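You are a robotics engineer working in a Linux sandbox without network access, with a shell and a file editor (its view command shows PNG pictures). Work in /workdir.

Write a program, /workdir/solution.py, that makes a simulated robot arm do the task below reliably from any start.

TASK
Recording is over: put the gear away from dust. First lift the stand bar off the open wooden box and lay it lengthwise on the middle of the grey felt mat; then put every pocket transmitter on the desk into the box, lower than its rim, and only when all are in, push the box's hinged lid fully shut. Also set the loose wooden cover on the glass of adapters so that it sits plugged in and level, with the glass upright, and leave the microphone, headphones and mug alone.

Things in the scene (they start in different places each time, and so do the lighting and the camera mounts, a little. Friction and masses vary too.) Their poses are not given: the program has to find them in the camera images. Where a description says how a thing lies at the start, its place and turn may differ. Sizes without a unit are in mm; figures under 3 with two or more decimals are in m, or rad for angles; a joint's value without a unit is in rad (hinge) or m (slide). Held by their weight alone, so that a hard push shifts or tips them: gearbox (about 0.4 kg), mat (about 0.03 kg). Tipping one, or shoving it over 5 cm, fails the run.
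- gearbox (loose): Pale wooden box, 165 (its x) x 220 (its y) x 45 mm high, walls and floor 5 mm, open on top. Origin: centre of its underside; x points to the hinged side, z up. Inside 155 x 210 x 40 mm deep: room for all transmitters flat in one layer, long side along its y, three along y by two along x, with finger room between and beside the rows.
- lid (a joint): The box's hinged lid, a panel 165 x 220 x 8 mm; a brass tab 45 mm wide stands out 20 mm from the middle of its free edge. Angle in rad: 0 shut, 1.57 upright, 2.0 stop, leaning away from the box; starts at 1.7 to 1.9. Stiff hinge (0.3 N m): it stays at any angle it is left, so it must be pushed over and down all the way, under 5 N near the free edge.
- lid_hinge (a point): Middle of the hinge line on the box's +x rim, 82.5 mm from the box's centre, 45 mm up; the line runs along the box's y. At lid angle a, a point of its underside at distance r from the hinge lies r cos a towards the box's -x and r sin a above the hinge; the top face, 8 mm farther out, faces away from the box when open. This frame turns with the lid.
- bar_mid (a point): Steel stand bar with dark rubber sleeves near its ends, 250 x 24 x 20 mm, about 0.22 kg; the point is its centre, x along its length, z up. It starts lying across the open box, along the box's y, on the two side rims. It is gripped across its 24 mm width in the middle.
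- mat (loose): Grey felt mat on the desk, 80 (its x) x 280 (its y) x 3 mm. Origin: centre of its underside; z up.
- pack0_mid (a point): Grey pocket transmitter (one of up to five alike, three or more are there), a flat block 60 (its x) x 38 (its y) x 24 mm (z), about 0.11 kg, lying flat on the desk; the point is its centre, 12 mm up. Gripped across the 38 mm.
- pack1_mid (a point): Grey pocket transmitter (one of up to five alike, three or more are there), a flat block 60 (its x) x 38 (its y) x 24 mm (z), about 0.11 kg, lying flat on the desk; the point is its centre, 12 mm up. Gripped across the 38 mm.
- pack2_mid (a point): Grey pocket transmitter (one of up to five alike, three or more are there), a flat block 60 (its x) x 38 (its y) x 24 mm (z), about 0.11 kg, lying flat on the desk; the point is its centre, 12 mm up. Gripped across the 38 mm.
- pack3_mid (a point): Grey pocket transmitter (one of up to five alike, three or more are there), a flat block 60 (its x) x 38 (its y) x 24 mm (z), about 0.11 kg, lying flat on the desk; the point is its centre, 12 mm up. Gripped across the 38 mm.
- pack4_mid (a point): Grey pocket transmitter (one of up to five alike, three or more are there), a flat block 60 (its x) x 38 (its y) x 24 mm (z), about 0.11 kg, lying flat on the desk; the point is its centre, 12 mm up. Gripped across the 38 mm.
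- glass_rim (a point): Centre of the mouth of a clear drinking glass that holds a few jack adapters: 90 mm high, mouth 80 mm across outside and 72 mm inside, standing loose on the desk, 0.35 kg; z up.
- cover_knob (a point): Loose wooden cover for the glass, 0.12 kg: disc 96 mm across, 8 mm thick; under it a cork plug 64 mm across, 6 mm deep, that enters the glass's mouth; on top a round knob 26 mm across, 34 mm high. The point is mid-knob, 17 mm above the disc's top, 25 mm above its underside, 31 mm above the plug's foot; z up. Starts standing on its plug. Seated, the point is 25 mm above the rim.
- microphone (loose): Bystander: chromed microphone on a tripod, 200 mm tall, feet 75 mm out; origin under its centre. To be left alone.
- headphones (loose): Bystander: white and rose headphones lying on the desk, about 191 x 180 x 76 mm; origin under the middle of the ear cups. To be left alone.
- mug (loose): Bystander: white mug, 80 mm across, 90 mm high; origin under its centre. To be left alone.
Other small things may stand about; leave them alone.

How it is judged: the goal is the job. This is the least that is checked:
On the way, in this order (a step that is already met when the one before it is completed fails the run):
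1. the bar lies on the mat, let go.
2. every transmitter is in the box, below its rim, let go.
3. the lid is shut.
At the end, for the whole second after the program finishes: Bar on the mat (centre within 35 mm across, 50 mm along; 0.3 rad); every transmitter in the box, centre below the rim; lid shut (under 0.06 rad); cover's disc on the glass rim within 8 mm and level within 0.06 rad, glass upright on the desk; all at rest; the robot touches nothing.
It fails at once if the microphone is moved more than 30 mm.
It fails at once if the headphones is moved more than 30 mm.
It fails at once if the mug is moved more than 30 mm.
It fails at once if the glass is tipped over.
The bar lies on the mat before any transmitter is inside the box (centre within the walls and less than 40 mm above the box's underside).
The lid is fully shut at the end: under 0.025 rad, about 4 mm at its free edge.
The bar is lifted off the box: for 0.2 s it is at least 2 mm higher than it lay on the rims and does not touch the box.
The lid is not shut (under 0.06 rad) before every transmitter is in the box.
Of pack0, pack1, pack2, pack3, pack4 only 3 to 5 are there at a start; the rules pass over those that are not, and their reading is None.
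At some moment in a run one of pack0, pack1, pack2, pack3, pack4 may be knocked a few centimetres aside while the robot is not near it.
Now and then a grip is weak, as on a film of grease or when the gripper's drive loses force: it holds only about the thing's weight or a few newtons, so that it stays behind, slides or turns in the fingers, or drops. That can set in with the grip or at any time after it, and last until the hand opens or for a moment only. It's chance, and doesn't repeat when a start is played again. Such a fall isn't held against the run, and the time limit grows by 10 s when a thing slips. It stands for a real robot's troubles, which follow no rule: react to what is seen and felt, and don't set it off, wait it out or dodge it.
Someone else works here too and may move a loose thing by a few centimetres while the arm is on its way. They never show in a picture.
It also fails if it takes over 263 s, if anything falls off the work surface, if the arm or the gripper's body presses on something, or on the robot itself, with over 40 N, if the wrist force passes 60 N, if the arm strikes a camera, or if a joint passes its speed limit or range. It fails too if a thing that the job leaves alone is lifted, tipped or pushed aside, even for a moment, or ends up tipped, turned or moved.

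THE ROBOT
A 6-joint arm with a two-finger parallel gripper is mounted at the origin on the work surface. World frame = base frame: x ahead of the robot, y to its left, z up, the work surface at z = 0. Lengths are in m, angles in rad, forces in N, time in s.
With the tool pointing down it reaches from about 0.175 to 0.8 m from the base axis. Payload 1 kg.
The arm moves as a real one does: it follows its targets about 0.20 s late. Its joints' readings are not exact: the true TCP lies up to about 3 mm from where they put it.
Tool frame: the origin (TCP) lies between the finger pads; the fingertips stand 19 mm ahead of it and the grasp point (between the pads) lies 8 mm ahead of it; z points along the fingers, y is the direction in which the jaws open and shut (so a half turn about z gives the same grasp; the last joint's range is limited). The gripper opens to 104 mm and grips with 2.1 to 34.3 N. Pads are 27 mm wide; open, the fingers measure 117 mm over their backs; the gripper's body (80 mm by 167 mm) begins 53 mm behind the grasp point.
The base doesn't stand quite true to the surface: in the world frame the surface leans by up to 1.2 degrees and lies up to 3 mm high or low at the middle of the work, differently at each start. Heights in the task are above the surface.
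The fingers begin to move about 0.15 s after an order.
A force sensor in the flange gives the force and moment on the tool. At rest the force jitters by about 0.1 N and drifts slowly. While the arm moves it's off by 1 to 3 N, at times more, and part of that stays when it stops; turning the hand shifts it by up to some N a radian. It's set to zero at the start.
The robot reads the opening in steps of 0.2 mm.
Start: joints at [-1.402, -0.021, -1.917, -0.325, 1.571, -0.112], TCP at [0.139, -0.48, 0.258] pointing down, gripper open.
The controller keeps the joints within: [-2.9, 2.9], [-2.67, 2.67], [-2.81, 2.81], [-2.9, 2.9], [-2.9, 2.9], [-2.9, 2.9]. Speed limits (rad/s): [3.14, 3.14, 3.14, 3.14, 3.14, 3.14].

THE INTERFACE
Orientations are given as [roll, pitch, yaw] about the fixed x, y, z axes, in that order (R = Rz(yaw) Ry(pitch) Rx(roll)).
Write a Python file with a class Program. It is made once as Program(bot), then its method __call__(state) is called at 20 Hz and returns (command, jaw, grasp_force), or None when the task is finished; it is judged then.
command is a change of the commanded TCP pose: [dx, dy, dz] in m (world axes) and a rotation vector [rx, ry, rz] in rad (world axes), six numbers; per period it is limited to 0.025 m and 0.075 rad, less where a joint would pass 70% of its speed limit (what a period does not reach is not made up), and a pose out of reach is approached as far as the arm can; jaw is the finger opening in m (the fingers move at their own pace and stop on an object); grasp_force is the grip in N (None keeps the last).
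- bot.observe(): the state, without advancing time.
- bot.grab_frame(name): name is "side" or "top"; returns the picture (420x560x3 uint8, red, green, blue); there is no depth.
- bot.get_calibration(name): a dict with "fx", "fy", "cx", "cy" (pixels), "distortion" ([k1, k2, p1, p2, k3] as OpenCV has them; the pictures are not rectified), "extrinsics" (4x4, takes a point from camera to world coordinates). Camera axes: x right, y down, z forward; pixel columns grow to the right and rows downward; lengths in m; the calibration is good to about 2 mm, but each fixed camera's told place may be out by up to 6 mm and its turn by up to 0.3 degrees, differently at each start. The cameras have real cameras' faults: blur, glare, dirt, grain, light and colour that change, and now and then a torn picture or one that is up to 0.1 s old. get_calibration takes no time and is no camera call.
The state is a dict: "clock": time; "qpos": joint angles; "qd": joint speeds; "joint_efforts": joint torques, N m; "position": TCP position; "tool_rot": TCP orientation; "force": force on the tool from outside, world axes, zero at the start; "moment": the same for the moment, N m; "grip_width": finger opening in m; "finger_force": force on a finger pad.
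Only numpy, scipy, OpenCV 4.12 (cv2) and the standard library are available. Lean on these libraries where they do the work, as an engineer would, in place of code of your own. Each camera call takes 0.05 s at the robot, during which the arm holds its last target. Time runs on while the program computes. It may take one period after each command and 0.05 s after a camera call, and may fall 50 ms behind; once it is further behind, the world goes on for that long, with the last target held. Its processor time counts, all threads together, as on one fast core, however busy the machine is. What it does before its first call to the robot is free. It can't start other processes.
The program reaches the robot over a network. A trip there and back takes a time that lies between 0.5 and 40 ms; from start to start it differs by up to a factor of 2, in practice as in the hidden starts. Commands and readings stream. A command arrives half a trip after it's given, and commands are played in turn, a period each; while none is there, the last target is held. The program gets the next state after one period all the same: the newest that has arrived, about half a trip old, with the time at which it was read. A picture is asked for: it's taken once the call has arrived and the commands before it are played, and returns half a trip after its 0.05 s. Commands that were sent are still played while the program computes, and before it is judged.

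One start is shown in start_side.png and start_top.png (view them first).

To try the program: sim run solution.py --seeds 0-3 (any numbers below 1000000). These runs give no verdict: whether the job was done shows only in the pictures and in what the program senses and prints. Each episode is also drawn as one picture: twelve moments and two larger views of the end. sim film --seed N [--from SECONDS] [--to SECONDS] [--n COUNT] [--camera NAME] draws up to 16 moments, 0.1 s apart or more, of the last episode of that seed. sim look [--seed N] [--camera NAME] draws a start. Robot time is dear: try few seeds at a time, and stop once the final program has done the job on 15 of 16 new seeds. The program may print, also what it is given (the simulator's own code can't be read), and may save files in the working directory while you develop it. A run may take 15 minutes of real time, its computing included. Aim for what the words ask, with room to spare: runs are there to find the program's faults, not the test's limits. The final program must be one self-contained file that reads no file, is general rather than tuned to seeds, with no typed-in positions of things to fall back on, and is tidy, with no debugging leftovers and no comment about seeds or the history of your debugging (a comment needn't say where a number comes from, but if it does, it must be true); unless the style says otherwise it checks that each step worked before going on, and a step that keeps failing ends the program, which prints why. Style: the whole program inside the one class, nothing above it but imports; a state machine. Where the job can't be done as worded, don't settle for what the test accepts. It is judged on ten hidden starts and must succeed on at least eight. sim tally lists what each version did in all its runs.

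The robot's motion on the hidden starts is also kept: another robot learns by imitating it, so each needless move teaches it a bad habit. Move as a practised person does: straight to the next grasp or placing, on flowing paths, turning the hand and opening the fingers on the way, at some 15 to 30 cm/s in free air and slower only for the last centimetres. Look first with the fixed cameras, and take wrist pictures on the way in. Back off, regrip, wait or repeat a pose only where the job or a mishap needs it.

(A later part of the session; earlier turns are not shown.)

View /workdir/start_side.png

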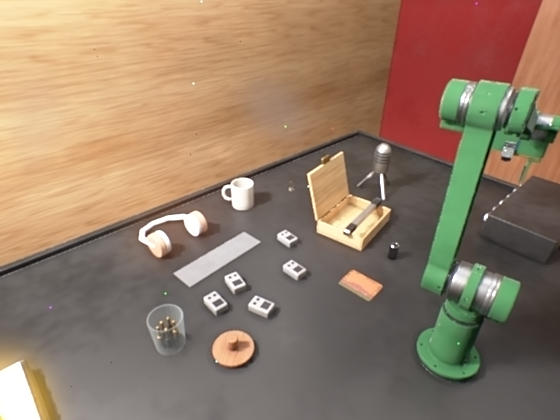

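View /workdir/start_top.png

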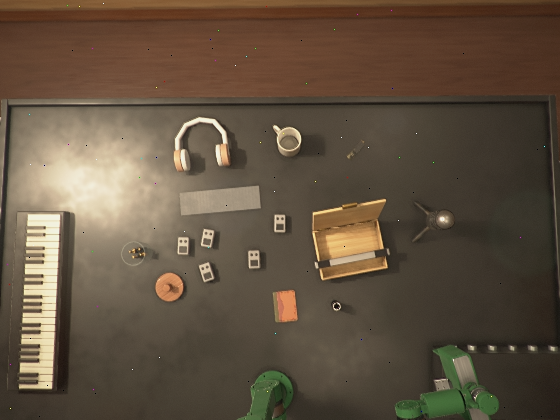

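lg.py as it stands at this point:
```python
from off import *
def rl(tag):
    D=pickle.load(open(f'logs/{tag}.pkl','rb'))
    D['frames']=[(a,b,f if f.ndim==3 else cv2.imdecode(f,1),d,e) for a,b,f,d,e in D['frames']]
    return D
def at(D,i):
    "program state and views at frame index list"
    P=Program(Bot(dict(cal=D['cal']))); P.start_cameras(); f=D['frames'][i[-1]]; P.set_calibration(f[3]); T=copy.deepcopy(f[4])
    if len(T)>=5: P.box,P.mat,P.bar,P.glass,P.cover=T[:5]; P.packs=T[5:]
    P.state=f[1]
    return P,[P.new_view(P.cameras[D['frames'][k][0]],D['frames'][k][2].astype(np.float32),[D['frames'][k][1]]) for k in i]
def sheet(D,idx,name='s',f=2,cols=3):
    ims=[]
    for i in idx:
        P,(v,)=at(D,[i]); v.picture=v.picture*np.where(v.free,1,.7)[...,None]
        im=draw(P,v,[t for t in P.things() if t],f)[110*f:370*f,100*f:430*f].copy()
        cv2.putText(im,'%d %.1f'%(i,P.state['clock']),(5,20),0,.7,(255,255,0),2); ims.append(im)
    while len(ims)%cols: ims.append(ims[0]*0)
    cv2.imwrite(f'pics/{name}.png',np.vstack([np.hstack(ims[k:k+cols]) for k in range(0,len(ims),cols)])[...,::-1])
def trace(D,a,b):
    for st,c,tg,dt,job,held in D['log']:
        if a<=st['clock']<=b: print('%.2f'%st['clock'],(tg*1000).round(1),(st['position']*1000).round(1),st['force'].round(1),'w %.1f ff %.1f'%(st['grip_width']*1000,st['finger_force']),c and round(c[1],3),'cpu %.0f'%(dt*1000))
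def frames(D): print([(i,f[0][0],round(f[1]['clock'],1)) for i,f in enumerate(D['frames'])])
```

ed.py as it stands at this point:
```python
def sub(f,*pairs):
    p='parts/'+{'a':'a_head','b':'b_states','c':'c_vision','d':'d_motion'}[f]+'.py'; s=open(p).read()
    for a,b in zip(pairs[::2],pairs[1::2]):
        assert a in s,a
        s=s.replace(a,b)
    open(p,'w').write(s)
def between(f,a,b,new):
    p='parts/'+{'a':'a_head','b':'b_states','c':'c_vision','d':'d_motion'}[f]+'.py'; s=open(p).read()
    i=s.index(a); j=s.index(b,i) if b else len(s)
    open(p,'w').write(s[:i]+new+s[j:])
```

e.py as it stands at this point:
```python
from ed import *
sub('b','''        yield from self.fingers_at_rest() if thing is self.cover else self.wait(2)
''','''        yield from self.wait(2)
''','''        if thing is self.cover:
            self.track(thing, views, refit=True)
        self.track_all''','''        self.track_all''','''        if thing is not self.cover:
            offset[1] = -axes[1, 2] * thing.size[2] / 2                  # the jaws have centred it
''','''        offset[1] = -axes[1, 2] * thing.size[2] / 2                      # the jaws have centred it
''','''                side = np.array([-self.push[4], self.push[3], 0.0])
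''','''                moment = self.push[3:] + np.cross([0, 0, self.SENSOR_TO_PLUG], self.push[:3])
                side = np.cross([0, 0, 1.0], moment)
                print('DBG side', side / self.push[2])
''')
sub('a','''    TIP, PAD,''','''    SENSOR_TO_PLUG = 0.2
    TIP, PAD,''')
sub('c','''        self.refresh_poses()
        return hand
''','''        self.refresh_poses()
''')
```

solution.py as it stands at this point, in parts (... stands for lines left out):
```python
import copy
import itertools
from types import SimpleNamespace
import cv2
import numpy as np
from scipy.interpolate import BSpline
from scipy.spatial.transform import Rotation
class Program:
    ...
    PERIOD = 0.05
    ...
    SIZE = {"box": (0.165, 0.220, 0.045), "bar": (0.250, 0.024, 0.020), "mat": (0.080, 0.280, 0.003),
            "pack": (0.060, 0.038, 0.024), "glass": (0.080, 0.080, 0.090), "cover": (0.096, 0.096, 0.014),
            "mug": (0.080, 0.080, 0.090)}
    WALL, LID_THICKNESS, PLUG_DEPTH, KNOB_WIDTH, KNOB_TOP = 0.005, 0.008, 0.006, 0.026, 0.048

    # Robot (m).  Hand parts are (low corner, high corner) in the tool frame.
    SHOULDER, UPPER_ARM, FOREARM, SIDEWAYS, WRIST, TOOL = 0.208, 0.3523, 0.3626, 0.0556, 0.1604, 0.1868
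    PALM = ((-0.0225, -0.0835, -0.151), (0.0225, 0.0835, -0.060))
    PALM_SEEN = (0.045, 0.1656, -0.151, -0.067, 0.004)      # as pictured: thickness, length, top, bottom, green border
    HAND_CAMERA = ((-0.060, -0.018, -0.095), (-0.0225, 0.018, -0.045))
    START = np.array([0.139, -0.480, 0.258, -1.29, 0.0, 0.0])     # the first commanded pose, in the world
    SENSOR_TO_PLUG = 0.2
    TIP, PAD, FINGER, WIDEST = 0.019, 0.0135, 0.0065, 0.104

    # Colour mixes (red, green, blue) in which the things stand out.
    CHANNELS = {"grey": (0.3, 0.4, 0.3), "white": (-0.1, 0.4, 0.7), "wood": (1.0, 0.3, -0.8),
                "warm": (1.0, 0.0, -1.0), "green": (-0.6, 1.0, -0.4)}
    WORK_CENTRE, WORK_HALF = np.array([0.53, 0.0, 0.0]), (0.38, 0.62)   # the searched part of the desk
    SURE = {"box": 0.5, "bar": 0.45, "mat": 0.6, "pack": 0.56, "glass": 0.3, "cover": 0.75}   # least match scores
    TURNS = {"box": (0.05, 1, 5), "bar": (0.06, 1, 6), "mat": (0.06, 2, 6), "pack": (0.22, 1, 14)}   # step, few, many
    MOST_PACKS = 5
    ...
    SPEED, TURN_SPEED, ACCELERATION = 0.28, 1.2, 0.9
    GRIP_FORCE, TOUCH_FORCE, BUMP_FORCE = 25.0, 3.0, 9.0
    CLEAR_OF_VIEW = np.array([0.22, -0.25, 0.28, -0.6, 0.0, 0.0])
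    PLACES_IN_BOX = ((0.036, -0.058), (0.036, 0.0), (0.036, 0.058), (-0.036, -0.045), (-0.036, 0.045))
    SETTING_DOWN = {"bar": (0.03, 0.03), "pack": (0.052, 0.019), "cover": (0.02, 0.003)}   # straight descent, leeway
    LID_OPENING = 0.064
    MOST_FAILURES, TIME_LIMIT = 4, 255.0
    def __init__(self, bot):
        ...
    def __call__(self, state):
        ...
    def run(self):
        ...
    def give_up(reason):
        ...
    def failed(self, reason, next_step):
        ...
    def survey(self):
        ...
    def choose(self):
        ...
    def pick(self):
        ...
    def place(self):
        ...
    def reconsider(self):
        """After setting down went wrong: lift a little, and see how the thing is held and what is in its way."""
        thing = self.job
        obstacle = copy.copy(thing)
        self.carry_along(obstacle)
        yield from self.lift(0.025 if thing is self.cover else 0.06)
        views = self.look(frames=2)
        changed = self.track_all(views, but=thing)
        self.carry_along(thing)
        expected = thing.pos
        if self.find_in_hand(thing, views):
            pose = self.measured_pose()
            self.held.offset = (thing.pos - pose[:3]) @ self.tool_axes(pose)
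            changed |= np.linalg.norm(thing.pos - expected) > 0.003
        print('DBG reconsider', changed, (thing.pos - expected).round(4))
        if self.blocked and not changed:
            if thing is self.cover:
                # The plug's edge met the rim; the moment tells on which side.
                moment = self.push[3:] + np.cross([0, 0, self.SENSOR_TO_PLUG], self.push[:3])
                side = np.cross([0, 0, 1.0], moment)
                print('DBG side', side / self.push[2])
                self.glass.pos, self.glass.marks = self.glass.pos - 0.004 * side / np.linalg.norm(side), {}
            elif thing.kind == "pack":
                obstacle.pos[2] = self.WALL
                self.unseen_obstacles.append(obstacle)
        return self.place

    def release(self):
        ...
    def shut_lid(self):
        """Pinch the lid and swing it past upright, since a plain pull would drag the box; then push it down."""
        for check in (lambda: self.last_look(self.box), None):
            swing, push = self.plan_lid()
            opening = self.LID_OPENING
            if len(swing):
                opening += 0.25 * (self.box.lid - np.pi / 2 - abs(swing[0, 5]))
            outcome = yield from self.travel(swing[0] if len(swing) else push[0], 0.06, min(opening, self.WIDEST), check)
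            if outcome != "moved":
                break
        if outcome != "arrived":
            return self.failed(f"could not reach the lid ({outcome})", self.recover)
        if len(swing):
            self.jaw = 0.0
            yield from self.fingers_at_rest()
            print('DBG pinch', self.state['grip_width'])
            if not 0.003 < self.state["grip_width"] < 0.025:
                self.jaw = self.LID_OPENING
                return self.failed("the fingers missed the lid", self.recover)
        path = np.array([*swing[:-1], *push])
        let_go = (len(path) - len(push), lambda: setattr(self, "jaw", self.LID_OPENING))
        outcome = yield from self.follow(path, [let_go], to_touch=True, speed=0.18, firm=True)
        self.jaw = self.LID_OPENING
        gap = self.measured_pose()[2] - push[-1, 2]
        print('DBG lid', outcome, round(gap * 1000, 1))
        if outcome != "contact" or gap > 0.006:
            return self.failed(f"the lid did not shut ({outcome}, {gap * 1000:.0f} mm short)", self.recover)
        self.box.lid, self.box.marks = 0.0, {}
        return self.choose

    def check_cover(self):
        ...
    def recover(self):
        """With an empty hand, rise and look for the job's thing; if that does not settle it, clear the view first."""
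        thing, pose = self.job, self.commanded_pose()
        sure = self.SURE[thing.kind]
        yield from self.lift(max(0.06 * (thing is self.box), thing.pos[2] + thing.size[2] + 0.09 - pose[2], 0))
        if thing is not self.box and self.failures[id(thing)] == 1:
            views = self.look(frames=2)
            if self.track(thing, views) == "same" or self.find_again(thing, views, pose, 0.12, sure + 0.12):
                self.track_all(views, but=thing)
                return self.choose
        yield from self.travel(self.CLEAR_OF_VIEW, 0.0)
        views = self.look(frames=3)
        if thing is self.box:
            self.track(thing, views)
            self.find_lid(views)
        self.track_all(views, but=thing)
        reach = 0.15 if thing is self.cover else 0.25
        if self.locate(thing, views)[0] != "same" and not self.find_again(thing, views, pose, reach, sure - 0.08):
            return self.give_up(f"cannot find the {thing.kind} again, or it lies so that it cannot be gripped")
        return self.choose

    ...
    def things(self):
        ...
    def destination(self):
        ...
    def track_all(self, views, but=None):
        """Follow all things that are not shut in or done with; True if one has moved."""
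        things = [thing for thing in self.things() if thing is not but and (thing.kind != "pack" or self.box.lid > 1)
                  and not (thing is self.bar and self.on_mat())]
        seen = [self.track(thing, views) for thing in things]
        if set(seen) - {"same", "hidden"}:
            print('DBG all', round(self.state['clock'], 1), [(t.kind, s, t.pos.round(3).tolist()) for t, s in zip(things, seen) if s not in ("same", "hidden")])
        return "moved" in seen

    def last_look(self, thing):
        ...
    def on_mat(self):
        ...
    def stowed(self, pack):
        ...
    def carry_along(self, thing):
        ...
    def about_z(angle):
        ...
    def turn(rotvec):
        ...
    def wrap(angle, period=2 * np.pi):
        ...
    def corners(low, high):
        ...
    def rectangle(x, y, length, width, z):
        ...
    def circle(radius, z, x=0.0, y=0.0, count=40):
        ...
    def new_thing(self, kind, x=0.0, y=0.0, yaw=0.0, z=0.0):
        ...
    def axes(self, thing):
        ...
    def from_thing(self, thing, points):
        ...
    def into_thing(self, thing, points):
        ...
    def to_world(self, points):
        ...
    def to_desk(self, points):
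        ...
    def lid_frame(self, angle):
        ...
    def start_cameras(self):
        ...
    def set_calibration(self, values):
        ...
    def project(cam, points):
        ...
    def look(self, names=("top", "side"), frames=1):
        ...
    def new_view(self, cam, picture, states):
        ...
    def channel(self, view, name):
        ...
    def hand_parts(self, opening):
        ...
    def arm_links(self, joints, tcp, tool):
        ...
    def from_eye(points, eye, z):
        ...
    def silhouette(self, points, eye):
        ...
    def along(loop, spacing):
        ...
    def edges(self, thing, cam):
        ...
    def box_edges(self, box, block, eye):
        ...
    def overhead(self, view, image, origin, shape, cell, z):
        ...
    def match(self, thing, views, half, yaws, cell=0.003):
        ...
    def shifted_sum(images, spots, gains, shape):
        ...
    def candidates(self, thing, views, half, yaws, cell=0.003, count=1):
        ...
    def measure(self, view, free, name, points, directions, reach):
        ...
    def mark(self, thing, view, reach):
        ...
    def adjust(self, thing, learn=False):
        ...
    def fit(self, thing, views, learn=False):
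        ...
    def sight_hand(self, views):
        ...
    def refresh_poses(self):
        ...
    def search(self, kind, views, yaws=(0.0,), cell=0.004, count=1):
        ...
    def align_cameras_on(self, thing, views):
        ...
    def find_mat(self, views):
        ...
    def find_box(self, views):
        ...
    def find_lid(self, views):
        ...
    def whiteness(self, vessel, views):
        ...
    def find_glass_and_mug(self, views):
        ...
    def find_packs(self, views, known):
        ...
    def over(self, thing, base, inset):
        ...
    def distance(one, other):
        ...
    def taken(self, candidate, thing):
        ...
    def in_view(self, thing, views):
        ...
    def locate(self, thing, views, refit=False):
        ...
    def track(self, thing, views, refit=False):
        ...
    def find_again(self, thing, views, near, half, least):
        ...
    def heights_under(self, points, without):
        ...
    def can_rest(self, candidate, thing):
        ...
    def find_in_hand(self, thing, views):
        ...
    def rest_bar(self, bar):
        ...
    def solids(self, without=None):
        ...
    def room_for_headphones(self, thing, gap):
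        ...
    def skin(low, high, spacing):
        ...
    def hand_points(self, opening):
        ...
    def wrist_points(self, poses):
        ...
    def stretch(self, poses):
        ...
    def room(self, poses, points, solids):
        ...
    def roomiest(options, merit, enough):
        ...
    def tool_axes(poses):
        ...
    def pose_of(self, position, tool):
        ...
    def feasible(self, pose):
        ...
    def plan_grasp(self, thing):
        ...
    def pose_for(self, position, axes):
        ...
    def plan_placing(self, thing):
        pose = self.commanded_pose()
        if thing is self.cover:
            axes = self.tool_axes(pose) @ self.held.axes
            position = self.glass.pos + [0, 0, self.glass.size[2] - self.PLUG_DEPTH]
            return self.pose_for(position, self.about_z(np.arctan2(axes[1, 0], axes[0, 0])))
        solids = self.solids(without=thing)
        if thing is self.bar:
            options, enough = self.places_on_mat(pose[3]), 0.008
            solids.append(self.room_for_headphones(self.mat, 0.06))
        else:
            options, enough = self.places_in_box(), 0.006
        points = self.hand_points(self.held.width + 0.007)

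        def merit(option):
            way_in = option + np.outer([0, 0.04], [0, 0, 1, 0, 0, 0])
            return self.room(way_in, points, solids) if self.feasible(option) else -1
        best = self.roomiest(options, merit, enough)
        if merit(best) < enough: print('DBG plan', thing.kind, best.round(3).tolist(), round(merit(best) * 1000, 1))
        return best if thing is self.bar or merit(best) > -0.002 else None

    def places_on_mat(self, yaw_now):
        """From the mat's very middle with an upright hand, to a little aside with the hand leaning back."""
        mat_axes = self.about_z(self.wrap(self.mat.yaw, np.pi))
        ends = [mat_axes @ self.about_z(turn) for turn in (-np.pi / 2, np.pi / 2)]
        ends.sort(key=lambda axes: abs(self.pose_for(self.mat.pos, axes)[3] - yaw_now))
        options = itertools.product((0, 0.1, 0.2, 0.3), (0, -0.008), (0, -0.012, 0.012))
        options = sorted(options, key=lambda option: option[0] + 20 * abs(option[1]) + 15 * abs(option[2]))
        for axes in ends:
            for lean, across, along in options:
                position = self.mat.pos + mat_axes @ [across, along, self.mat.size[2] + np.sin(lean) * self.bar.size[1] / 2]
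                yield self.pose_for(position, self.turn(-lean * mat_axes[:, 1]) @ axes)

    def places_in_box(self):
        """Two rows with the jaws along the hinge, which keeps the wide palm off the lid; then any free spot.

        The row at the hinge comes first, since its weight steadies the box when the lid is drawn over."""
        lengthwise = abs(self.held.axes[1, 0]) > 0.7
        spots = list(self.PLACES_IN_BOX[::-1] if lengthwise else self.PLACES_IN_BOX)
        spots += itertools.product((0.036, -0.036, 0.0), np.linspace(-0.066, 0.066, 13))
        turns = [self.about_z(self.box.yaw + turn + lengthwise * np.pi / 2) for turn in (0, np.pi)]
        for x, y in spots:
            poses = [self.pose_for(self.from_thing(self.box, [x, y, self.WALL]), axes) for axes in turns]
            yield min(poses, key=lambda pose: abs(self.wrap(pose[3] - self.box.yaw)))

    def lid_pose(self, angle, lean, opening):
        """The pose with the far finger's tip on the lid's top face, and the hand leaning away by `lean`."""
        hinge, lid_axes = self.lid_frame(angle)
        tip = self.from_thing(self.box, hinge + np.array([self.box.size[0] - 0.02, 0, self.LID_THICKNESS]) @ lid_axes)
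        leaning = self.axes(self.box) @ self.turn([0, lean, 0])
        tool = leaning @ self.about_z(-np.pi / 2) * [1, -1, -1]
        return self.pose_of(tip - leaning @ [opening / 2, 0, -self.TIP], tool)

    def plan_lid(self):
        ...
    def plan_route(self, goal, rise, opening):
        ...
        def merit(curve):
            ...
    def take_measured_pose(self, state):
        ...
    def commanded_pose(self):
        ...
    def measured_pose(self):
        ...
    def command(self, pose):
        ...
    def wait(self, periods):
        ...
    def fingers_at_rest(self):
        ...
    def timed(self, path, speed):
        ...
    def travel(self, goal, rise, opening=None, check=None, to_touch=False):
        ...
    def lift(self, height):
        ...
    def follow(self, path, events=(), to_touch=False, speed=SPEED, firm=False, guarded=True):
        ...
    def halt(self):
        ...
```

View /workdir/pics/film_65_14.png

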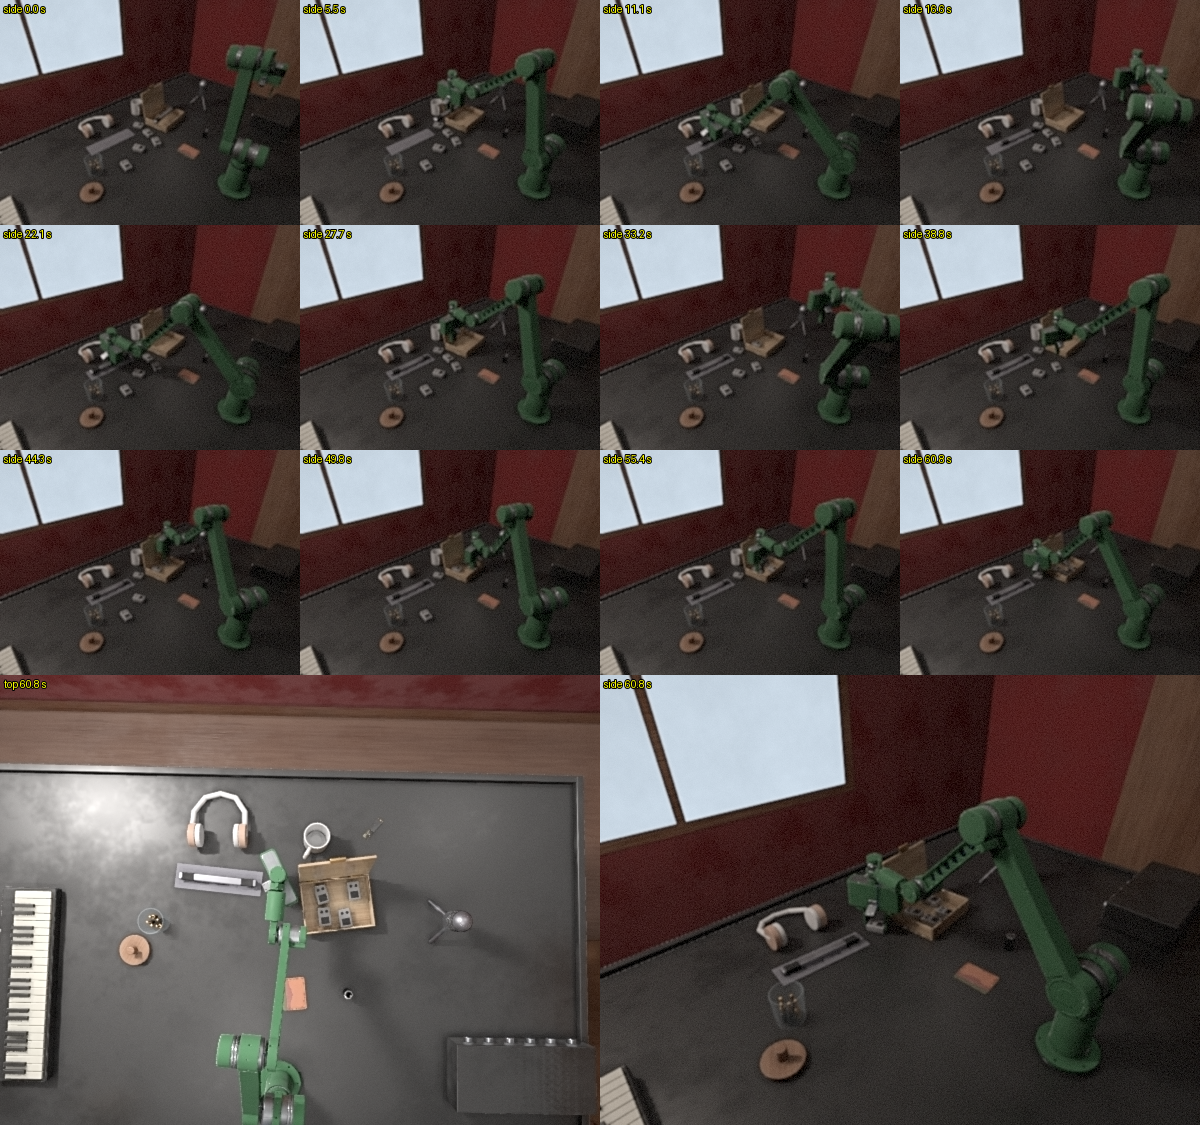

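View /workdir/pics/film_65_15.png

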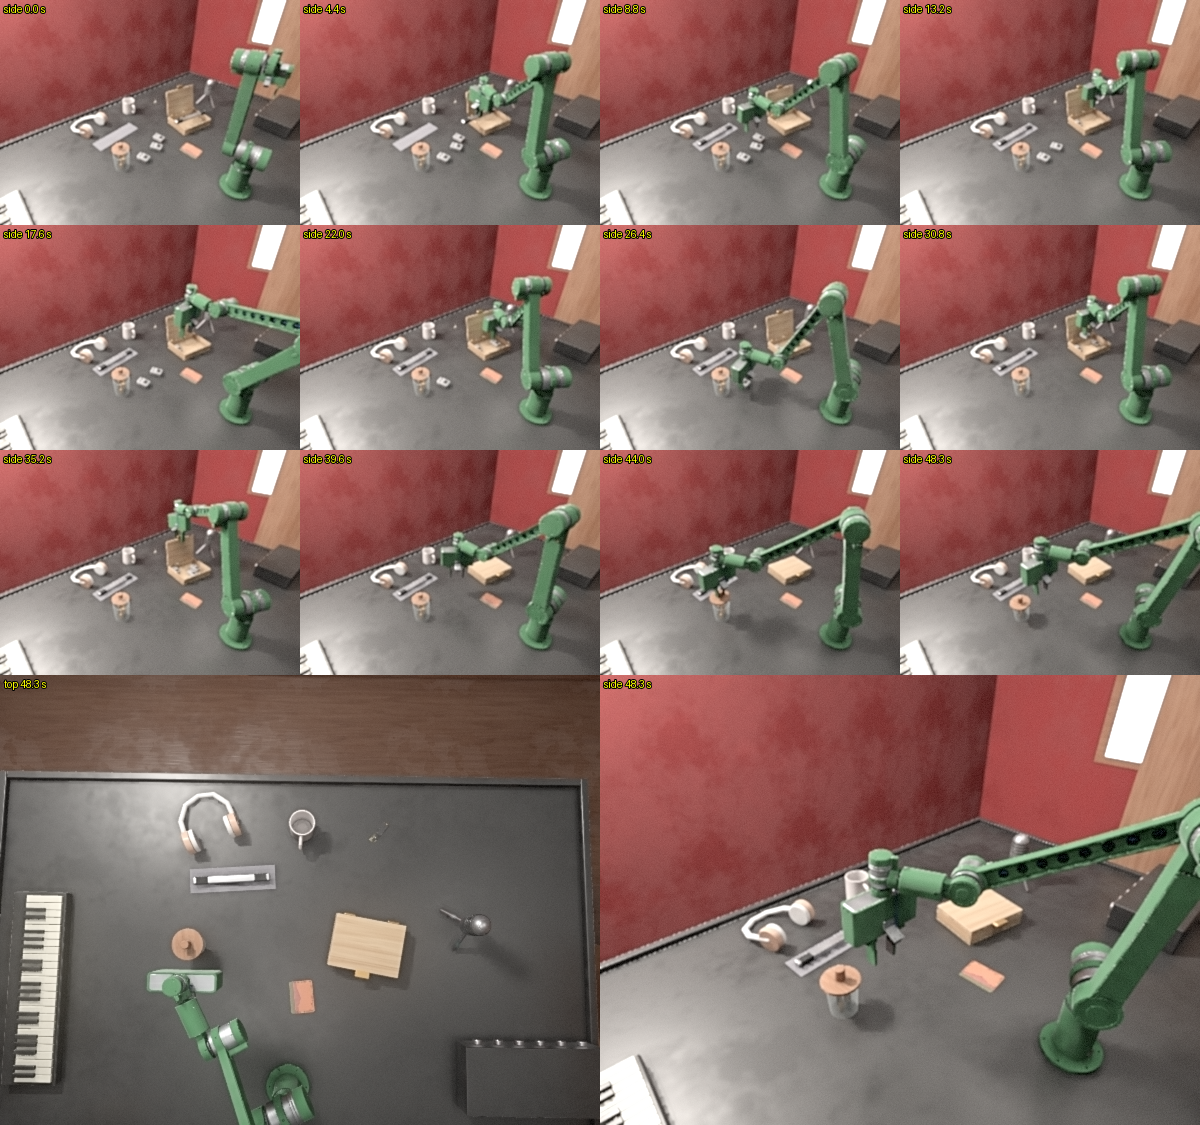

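```bash
cd /workdir && export OMP_NUM_THREADS=1 OPENBLAS_NUM_THREADS=1 && cat > q.py <<'E'
from lg import *
for tag in('3159','4106'):
    D=rl(tag); frames(D)
    P,_=at(D,[len(D['frames'])-1])
    for p in P.packs: print(P.into_thing(P.box,p.pos).round(3), round(P.wrap(p.yaw-P.box.yaw,np.pi),2))
D=rl('3159'); 
idx=[i for i,f in enumerate(D['frames']) if f[0]=='top' and 5<f[1]['clock']<24]
print(idx)
sheet(D,idx[:12])
E
python3 q.py
```

View /workdir/pics/s.png

```text
[(0, 't', 0.1), (1, 't', 0.1), (2, 's', 0.2), (3, 's', 0.3), (4, 's', 2.9), (5, 't', 3.0), (6, 's', 3.1), (7, 't', 4.0), (8, 's', 4.1), (9, 't', 6.6), (10, 't', 6.6), (11, 's', 6.7), (12, 's', 6.8), (13, 's', 7.8), (14, 't', 8.7), (15, 's', 8.8), (16, 's', 9.9), (17, 't', 11.6), (18, 's', 11.6), (19, 't', 16.1), (20, 't', 16.1), (21, 't', 16.2), (22, 's', 16.3), (23, 's', 16.3), (24, 's', 16.4), (25, 's', 19.4), (26, 't', 19.5), (27, 's', 19.5), (28, 't', 20.5), (29, 's', 20.6), (30, 's', 21.4), (31, 't', 23.0), (32, 's', 23.0), (33, 's', 24.8), (34, 't', 25.8), (35, 's', 25.9), (36, 't', 27.1), (37, 't', 27.2), (38, 's', 27.2), (39, 's', 27.3), (40, 's', 27.9), (41, 't', 28.0), (42, 's', 28.1), (43, 't', 29.0), (44, 's', 29.1), (45, 's', 30.5), (46, 't', 33.8), (47, 't', 33.8), (48, 't', 33.9), (49, 's', 34.0), (50, 's', 34.0), (51, 's', 34.1), (52, 's', 36.7), (53, 't', 37.6), (54, 's', 37.7), (55, 't', 39.0), (56, 't', 39.1), (57, 's', 39.2), (58, 's', 39.2), (59, 's', 39.7), (60, 't', 40.6), (61, 's', 40.7), (62, 's', 42.3), (63, 't', 43.6), (64, 's', 43.7), (65, 's', 45.7), (66, 't', 46.8), (67, 's', 46.8), (68, 's', 48.7), (69, 't', 50.0), (70, 's', 50.1), (71, 's', 52.4), (72, 't', 53.4), (73, 's', 53.5), (74, 's', 55.5), (75, 't', 56.6), (76, 's', 56.7), (77, 's', 58.2), (78, 't', 59.2), (79, 's', 59.3)]
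[-0.035  0.045  0.005] -0.0
[ 0.037 -0.058  0.005] 0.0
[0.037 0.045 0.005] 0.18
[0.092 0.168 0.   ] 0.32
[-0.046 -0.02   0.005] 0.07
[(0, 't', 0.1), (1, 't', 0.1), (2, 's', 0.2), (3, 's', 0.2), (4, 's', 2.4), (5, 't', 3.3), (6, 's', 3.4), (7, 's', 5.7), (8, 't', 7.0), (9, 's', 7.1), (10, 's', 8.9), (11, 't', 9.9), (12, 's', 10.0), (13, 't', 12.4), (14, 't', 12.5), (15, 's', 12.6), (16, 's', 12.6), (17, 't', 15.3), (18, 't', 15.4), (19, 't', 15.5), (20, 's', 15.5), (21, 's', 15.6), (22, 's', 15.7), (23, 's', 18.4), (24, 't', 19.3), (25, 's', 19.4), (26, 's', 21.3), (27, 't', 22.7), (28, 't', 22.8), (29, 's', 22.8), (30, 's', 22.9), (31, 's', 25.6), (32, 't', 26.6), (33, 's', 26.7), (34, 's', 28.8), (35, 't', 30.4), (36, 't', 30.4), (37, 's', 30.5), (38, 's', 30.6), (39, 's', 31.1), (40, 't', 31.9), (41, 's', 31.9), (42, 's', 34.0), (43, 's', 40.2), (44, 't', 41.1), (45, 's', 41.2), (46, 's', 42.2), (47, 't', 43.7), (48, 't', 43.8), (49, 's', 43.8), (50, 's', 43.9), (51, 's', 44.0), (52, 't', 46.7), (53, 't', 46.8), (54, 's', 46.9), (55, 's', 46.9)]
[-0.033 -0.002  0.005] -0.0
[0.015 0.084 0.005] 0.05
[ 0.003 -0.055  0.005] 0.15
[9, 10, 14, 17, 19, 20, 21, 26, 28, 31]
```

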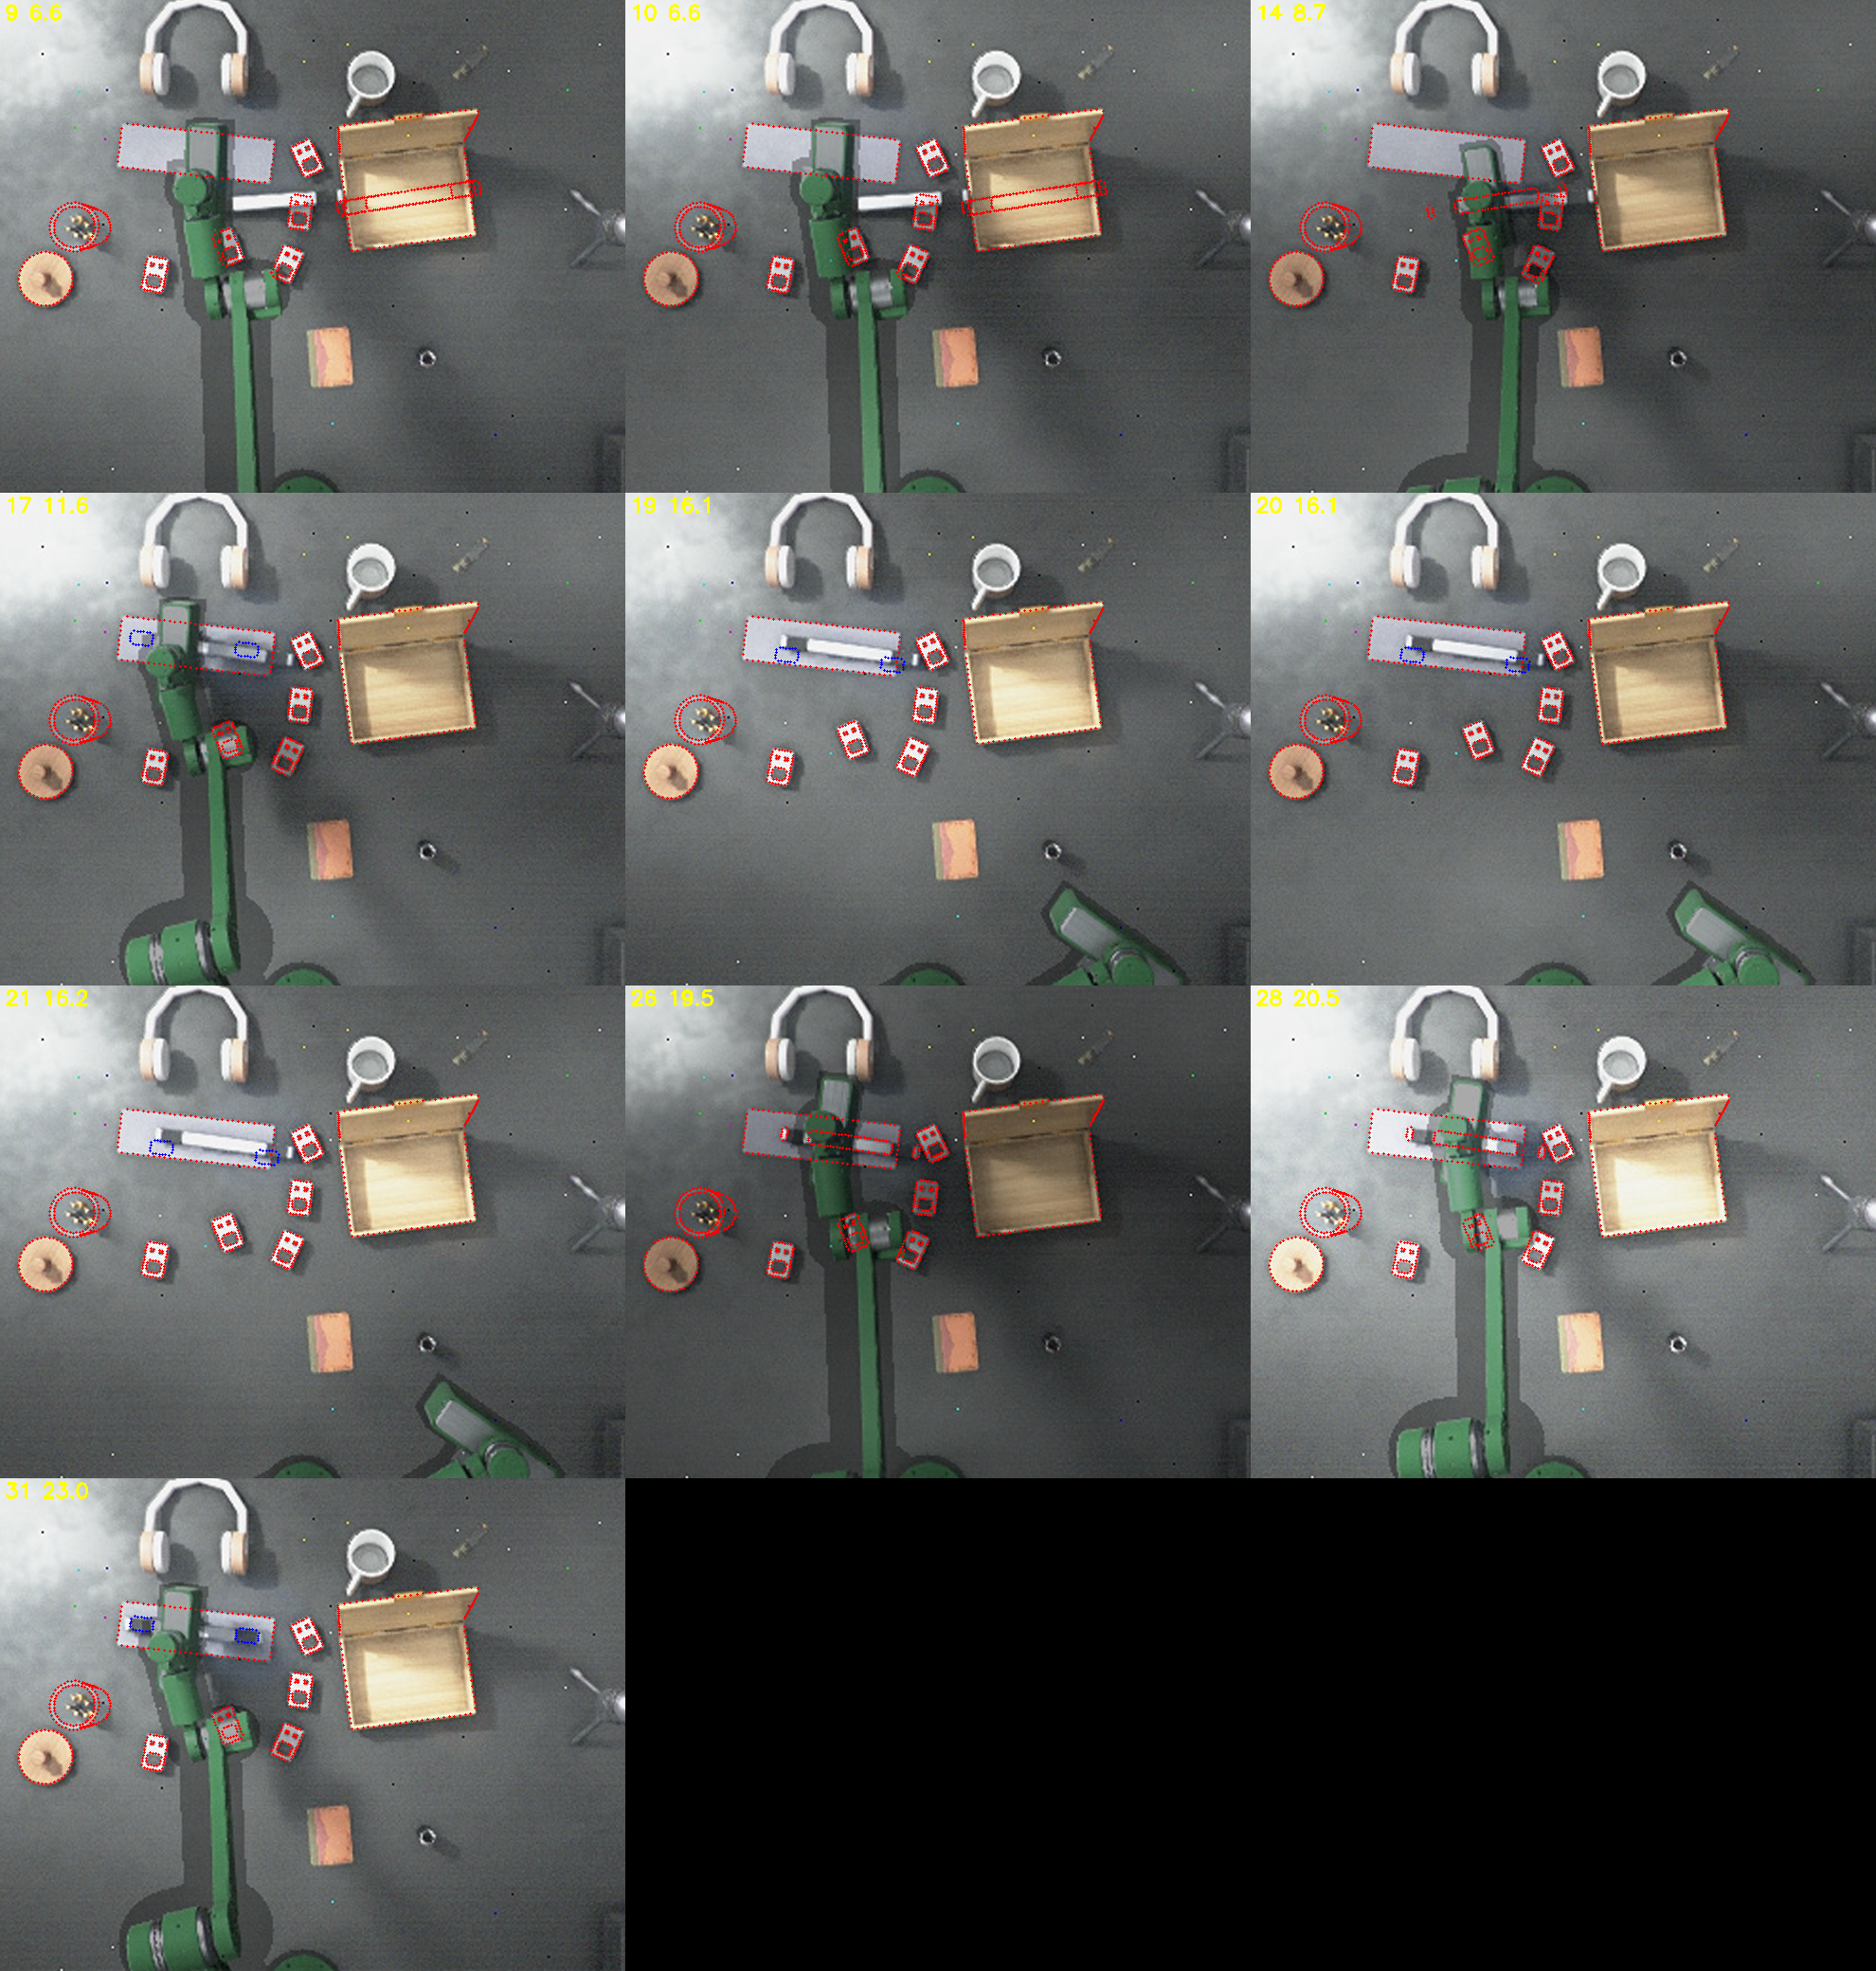

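```bash
cd /workdir && export OMP_NUM_THREADS=1 OPENBLAS_NUM_THREADS=1 && cat > e.py <<'E'
from ed import *
between('d','''        solids = self.solids(without=thing)
        if thing is self.bar:
            options, enough''','''    def places_on_mat''','''        solids, opening = self.solids(without=thing), self.held.width + 0.007
        points = self.hand_points(opening)

        def merit(option):
            way_in = option + np.outer([0, 0.04], [0, 0, 1, 0, 0, 0])
            return self.room(way_in, points, solids) if self.feasible(option) else -1
        if thing is self.bar:
            solids.append(self.room_for_headphones(self.mat, 0.06))
            return self.roomiest(self.places_on_mat(pose[3]), merit, 0.008)
        best = self.roomiest(self.places_in_box(), merit, 0.005)
        if merit(best) < 0.002:
            # In a crowded box the fingertips may stop on the neighbours, with the transmitter already between them.
            points = points[(np.abs(points[:, 1]) < opening / 2 - 0.001) | (points[:, 2] < 0)]
            best = self.roomiest(self.places_in_box(), merit, 0.005)
            print('DBG crowded', merit(best))
        return best if merit(best) > 0 else None

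''')
between('d','''        lengthwise = abs(self.held''','''    def lid_pose''','''        lengthwise = abs(self.held.axes[1, 0]) > 0.7
        rows = self.PLACES_IN_BOX[::-1] if lengthwise else self.PLACES_IN_BOX
        spots = [(x, y, 0) for x, y in rows]
        from_the_ends = sorted(np.linspace(-0.072, 0.072, 25), key=abs, reverse=True)
        spots += itertools.product((0.041, -0.041, 0.0), from_the_ends, [0])
        spots += itertools.product((-0.042, -0.02), np.linspace(-0.068, 0.068, 13), [np.pi / 2])
        for x, y, turn in spots:
            yaw, position = self.box.yaw + turn + lengthwise * np.pi / 2, self.from_thing(self.box, [x, y, self.WALL])
            poses = [self.pose_for(position, self.about_z(yaw + half_turn)) for half_turn in (0, np.pi)]
            yield min(poses, key=lambda pose: abs(self.wrap(pose[3] - self.box.yaw)))

''')
sub('b','0.12, sure + 0.12)','0.12, max(sure + 0.1, 0.66))')
E
python3 e.py; cat > mc.py <<'E'
from lg import *
import time,io,contextlib
from types import SimpleNamespace as N
D=rl('3159'); P,_=at(D,[79]); P.take_measured_pose(P.state)
rng=np.random.default_rng(0)
def free(p):
    pts=P.from_thing(p,P.skin((-.03,-.019,.01),(.03,.019,.01),.005))
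    l=P.into_thing(P.box,pts)
    if (abs(l[:,:2])>[.0775,.105]).any(): return False
    return all(not (abs(P.into_thing(o,pts)[:,:2])<[.03,.019]).all(1).any() for o in P.packs if o is not p)
for mode in('knock','drop','both'):
  bad=0;cr=0;T=0
  for n in range(60):
    P.packs=[]; k=rng.integers(1,5); d=rng.integers(0,4); out=io.StringIO()
    for i in range(5):
        p=P.new_thing('pack'); P.job=p
        if mode!='drop' and i==k:
            o=P.packs[rng.integers(len(P.packs))]; o0=copy.copy(o)
            for _ in range(50):
                a=rng.uniform(0,6.28); o.pos=o0.pos+rng.uniform(.015,.04)*np.array([np.cos(a),np.sin(a),0]); o.yaw=o0.yaw+rng.normal()*.15
                if free(o): break
            else: o.pos,o.yaw=o0.pos,o0.yaw
        if mode!='knock' and i==d:
            for _ in range(500):
                p.pos=P.from_thing(P.box,[rng.uniform(-.05,.05),rng.uniform(-.08,.08),.005]); p.yaw=P.box.yaw+rng.normal()*.3
                if free(p): break
            P.packs.append(p); continue
        P.held=N(offset=np.array([0,0,.026]),axes=np.diag([1,-1,-1.]),width=.038)
        t=time.process_time()
        with contextlib.redirect_stdout(out): g=P.plan_placing(p)
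        T=max(T,time.process_time()-t)
        if g is None: bad+=1; break
        p.pos=np.r_[g[:2],.005]; p.yaw=g[3]; P.packs.append(p)
    cr+='crowded' in out.getvalue()
  print(mode,bad,cr,T)
E
python3 mc.py
```

```text
Traceback (most recent call last):
  File "/workdir/mc.py", line 30, in <module>
    with contextlib.redirect_stdout(out): g=P.plan_placing(p)
                                            ~~~~~~~~~~~~~~^^^
  File "/workdir/solution.py", line 1108, in plan_placing
    solids, opening = self.solids(without=thing), self.held.width + 0.007
                      ~~~~~~~~~~~^^^^^^^^^^^^^^^
  File "/workdir/solution.py", line 960, in solids
    solids.append((self.from_thing(thing, [0, 0, thing.size[2] / 2]), self.axes(thing),
                                                 ^^^^^^^^^^
AttributeError: 'NoneType' object has no attribute 'size'
```

```bash
cd /workdir && export OMP_NUM_THREADS=1 OPENBLAS_NUM_THREADS=1 && sed -i 's/^rng=/P.mug=P.new_thing("mug",2,2)\nrng=/' mc.py && python3 mc.py
```

```text
knock 0 17 0.5162761889999992
drop 0 10 0.5609751700000025
both 1 19 0.5616149320000012
```

```bash
cd /workdir && export OMP_NUM_THREADS=1 OPENBLAS_NUM_THREADS=1 && python3 -c "
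from ed import *
sub('d','if merit(best) < 0.002:','if merit(best) < 0.0005:')" && cat > q.py <<'E'
from lg import *
D=rl('4106')
ims=[]
for i in (13,15,19,24,27,29,32,33,35,37,40,41):
    P,(v,)=at(D,[i]); c=P.project(v.cam,P.to_world(P.box.pos[None]))[0][0].astype(int); f=4
    im=draw(P,v,[t for t in P.packs],f)[(c[1]-50)*f:(c[1]+40)*f,(c[0]-55)*f:(c[0]+55)*f].copy()
    cv2.putText(im,'%d %.1f'%(i,P.state['clock']),(5,20),0,.7,(255,255,0),2); ims.append(im)
cv2.imwrite('pics/s.png',np.vstack([np.hstack(ims[k:k+4]) for k in range(0,12,4)])[...,::-1])
E
python3 q.py
```

View /workdir/pics/s.png

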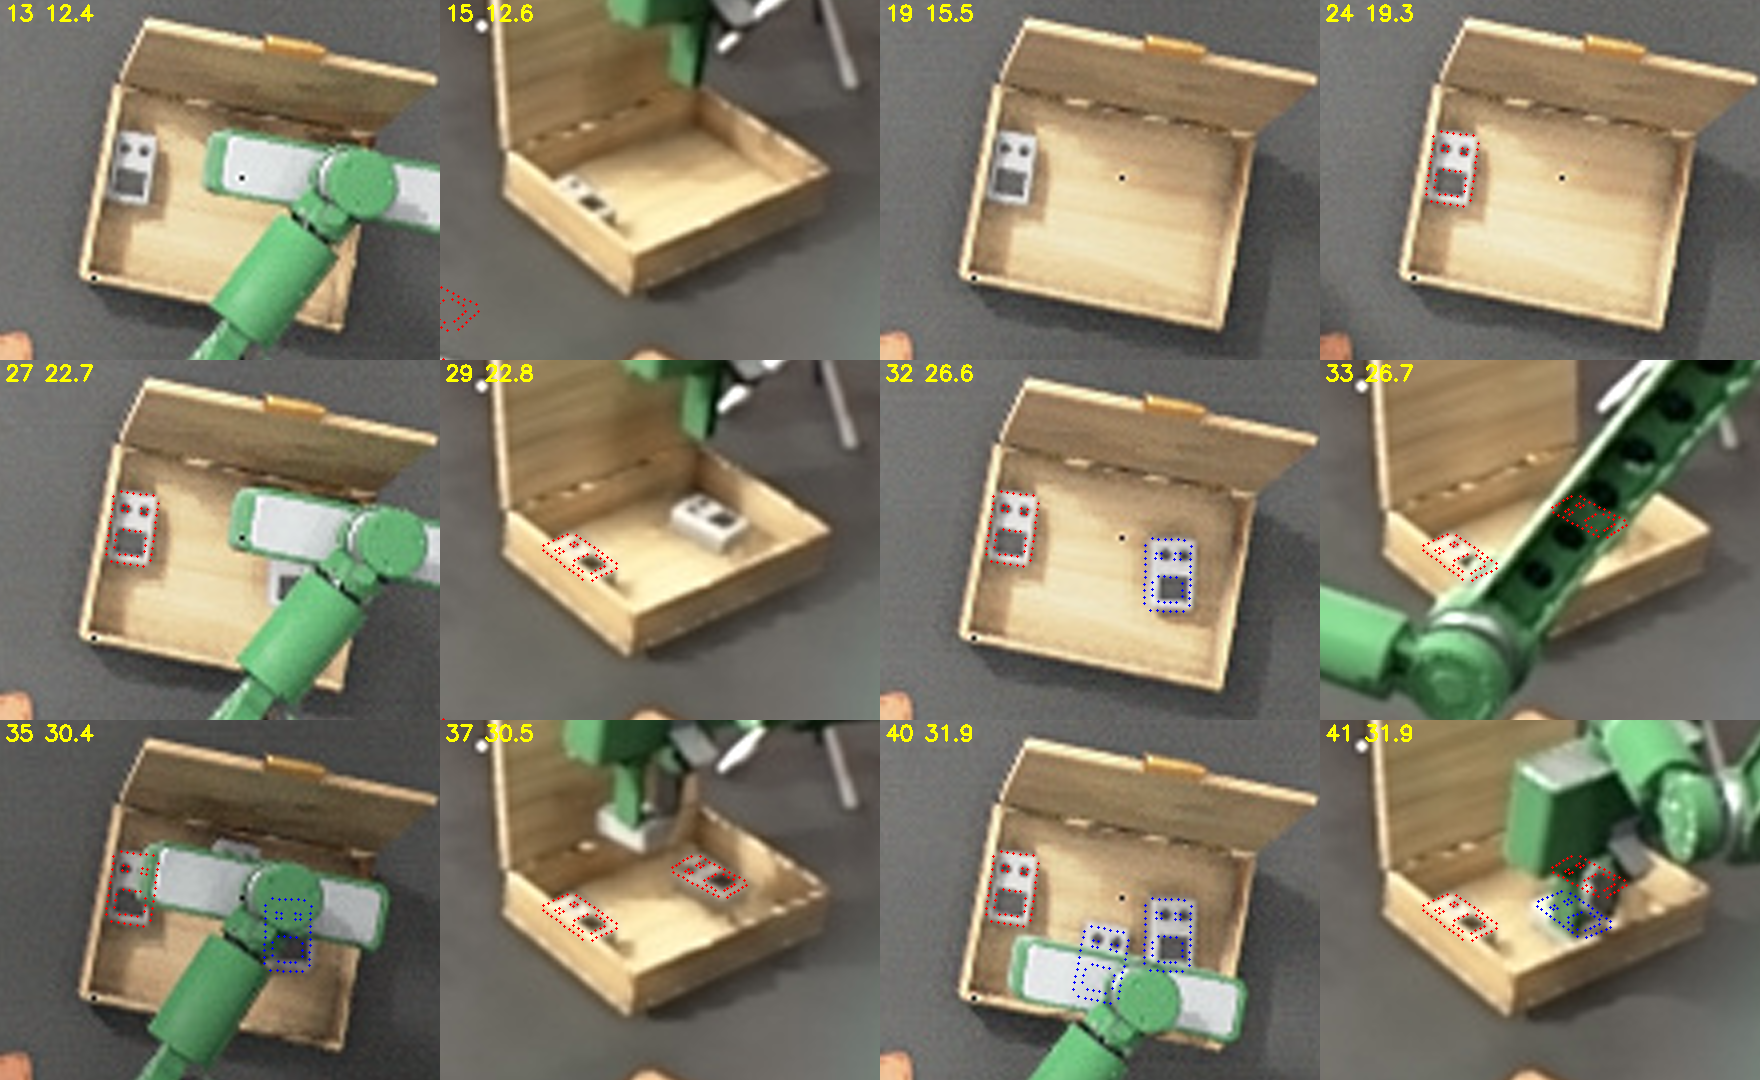

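```bash
cd /workdir && export OMP_NUM_THREADS=1 OPENBLAS_NUM_THREADS=1 && cp -r parts parts_dbg && cat > e.py <<'E'
from ed import *
import re
sub('b','''        changed = self.track_all(views, but=thing)
''','''        changed = self.track(self.glass, views) == "moved" if thing is self.cover else self.track_all(views, but=thing)
''','gap > 0.006','gap > 0.003',
'''        seen = [self.track(thing, views) for thing in things]
        if set(seen) - {"same", "hidden"}:
''','','''        return "moved" in seen
''','''        return "moved" in [self.track(thing, views) for thing in things]
''')
sub('a','''    SENSOR_TO_PLUG = 0.2
''','''    SENSOR_TO_PLUG = 0.2                                    # from the force sensor down to a held cover's foot
''')
for f in('a_head','b_states','c_vision','d_motion'):
    p=f'parts/{f}.py'; s=open(p).read()
    open(p,'w').write(''.join(l for l in s.splitlines(True) if 'DBG' not in l))
E
python3 e.py; cat parts/*.py > solution.py; python3 -m pyflakes solution.py 2>&1 | head; awk 'length>120{print FILENAME": "FNR": "length}' solution.py; wc solution.py
python3 - <<'E'
import re
s=open('/workdir/solution.py').read()
for n in re.findall(r'def (\w+)',s)+re.findall(r'\b([A-Z][A-Z_]{2,})\b',s):
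    if len(re.findall(r'\b'+n+r'\b',s))<2: print('unused',n)
E
grep -n "DBG\|seed" solution.py; timeout 900 python3 dry.py 0 6
```

```text
solution.py: 212: 126
solution.py: 236: 121
solution.py: 585: 121
solution.py: 630: 121
solution.py: 944: 124
solution.py: 1046: 123
solution.py: 1122: 124
solution.py: 1152: 122
 1308  8208 73444 solution.py
unused __init__
unused __call__
unused TCP
unused INTER_LINEAR
unused INTER_CUBIC
0 n4 t 39 qmax [1.4 0.8 2.4 1.2 1.7 2. ] v [0.7 0.8 1.6 2.1 0.3 1.6] elb 0.80 zmax 0.29 {'bar': (7, 3.3), 'bar+': (2, 3.8), 'pack': (3, 11.8), 'pack+': (11, 10.8), 'box': (3, 26.8), 'cover': (-4, 32.4), 'cover+': (-2, 37.3)} []
1 n3 t 34 qmax [1.4 0.8 2.4 1.2 1.8 1.8] v [0.7 0.8 1.4 1.9 0.6 1.3] elb 1.10 zmax 0.29 {'bar': (25, 3.4), 'bar+': (2, 3.7), 'pack': (3, 12.0), 'pack+': (11, 11.4), 'box': (3, 21.7), 'cover': (-4, 27.4), 'cover+': (-1, 32.4)} []
2 n4 t 39 qmax [1.4 0.9 2.4 1.2 1.7 1.7] v [0.7 0.8 1.5 2.  0.4 1.3] elb 0.95 zmax 0.29 {'bar': (8, 3.6), 'bar+': (2, 3.6), 'pack': (3, 11.8), 'pack+': (11, 11.0), 'box': (3, 26.5), 'cover': (-4, 32.1), 'cover+': (-2, 36.8)} []
3 n3 t 36 qmax [1.4 0.8 2.4 1.2 1.8 1.7] v [0.7 0.9 1.5 2.  0.6 1.4] elb 0.70 zmax 0.29 {'bar': (14, 3.2), 'bar+': (2, 3.6), 'pack': (3, 11.6), 'pack+': (11, 10.6), 'box': (3, 23.6), 'cover': (-4, 29.4), 'cover+': (-2, 34.3)} []
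4 n4 t 39 qmax [1.4 0.8 2.3 1.2 1.7 1.7] v [0.6 0.8 1.6 2.  0.3 1.5] elb 0.66 zmax 0.29 {'bar': (11, 3.3), 'bar+': (2, 3.7), 'pack': (3, 11.3), 'pack+': (11, 10.3), 'box': (3, 26.8), 'cover': (-4, 32.4), 'cover+': (-2, 36.9)} []
5 n3 t 34 qmax [1.4 0.8 2.4 1.2 1.8 1.9] v [0.7 0.8 1.4 2.1 0.5 1.4] elb 1.15 zmax 0.28 {'bar': (13, 3.2), 'bar+': (2, 3.5), 'pack': (3, 11.6), 'pack+': (11, 10.6), 'box': (3, 22.3), 'cover': (-4, 27.9), 'cover+': (-2, 32.5)} []
```

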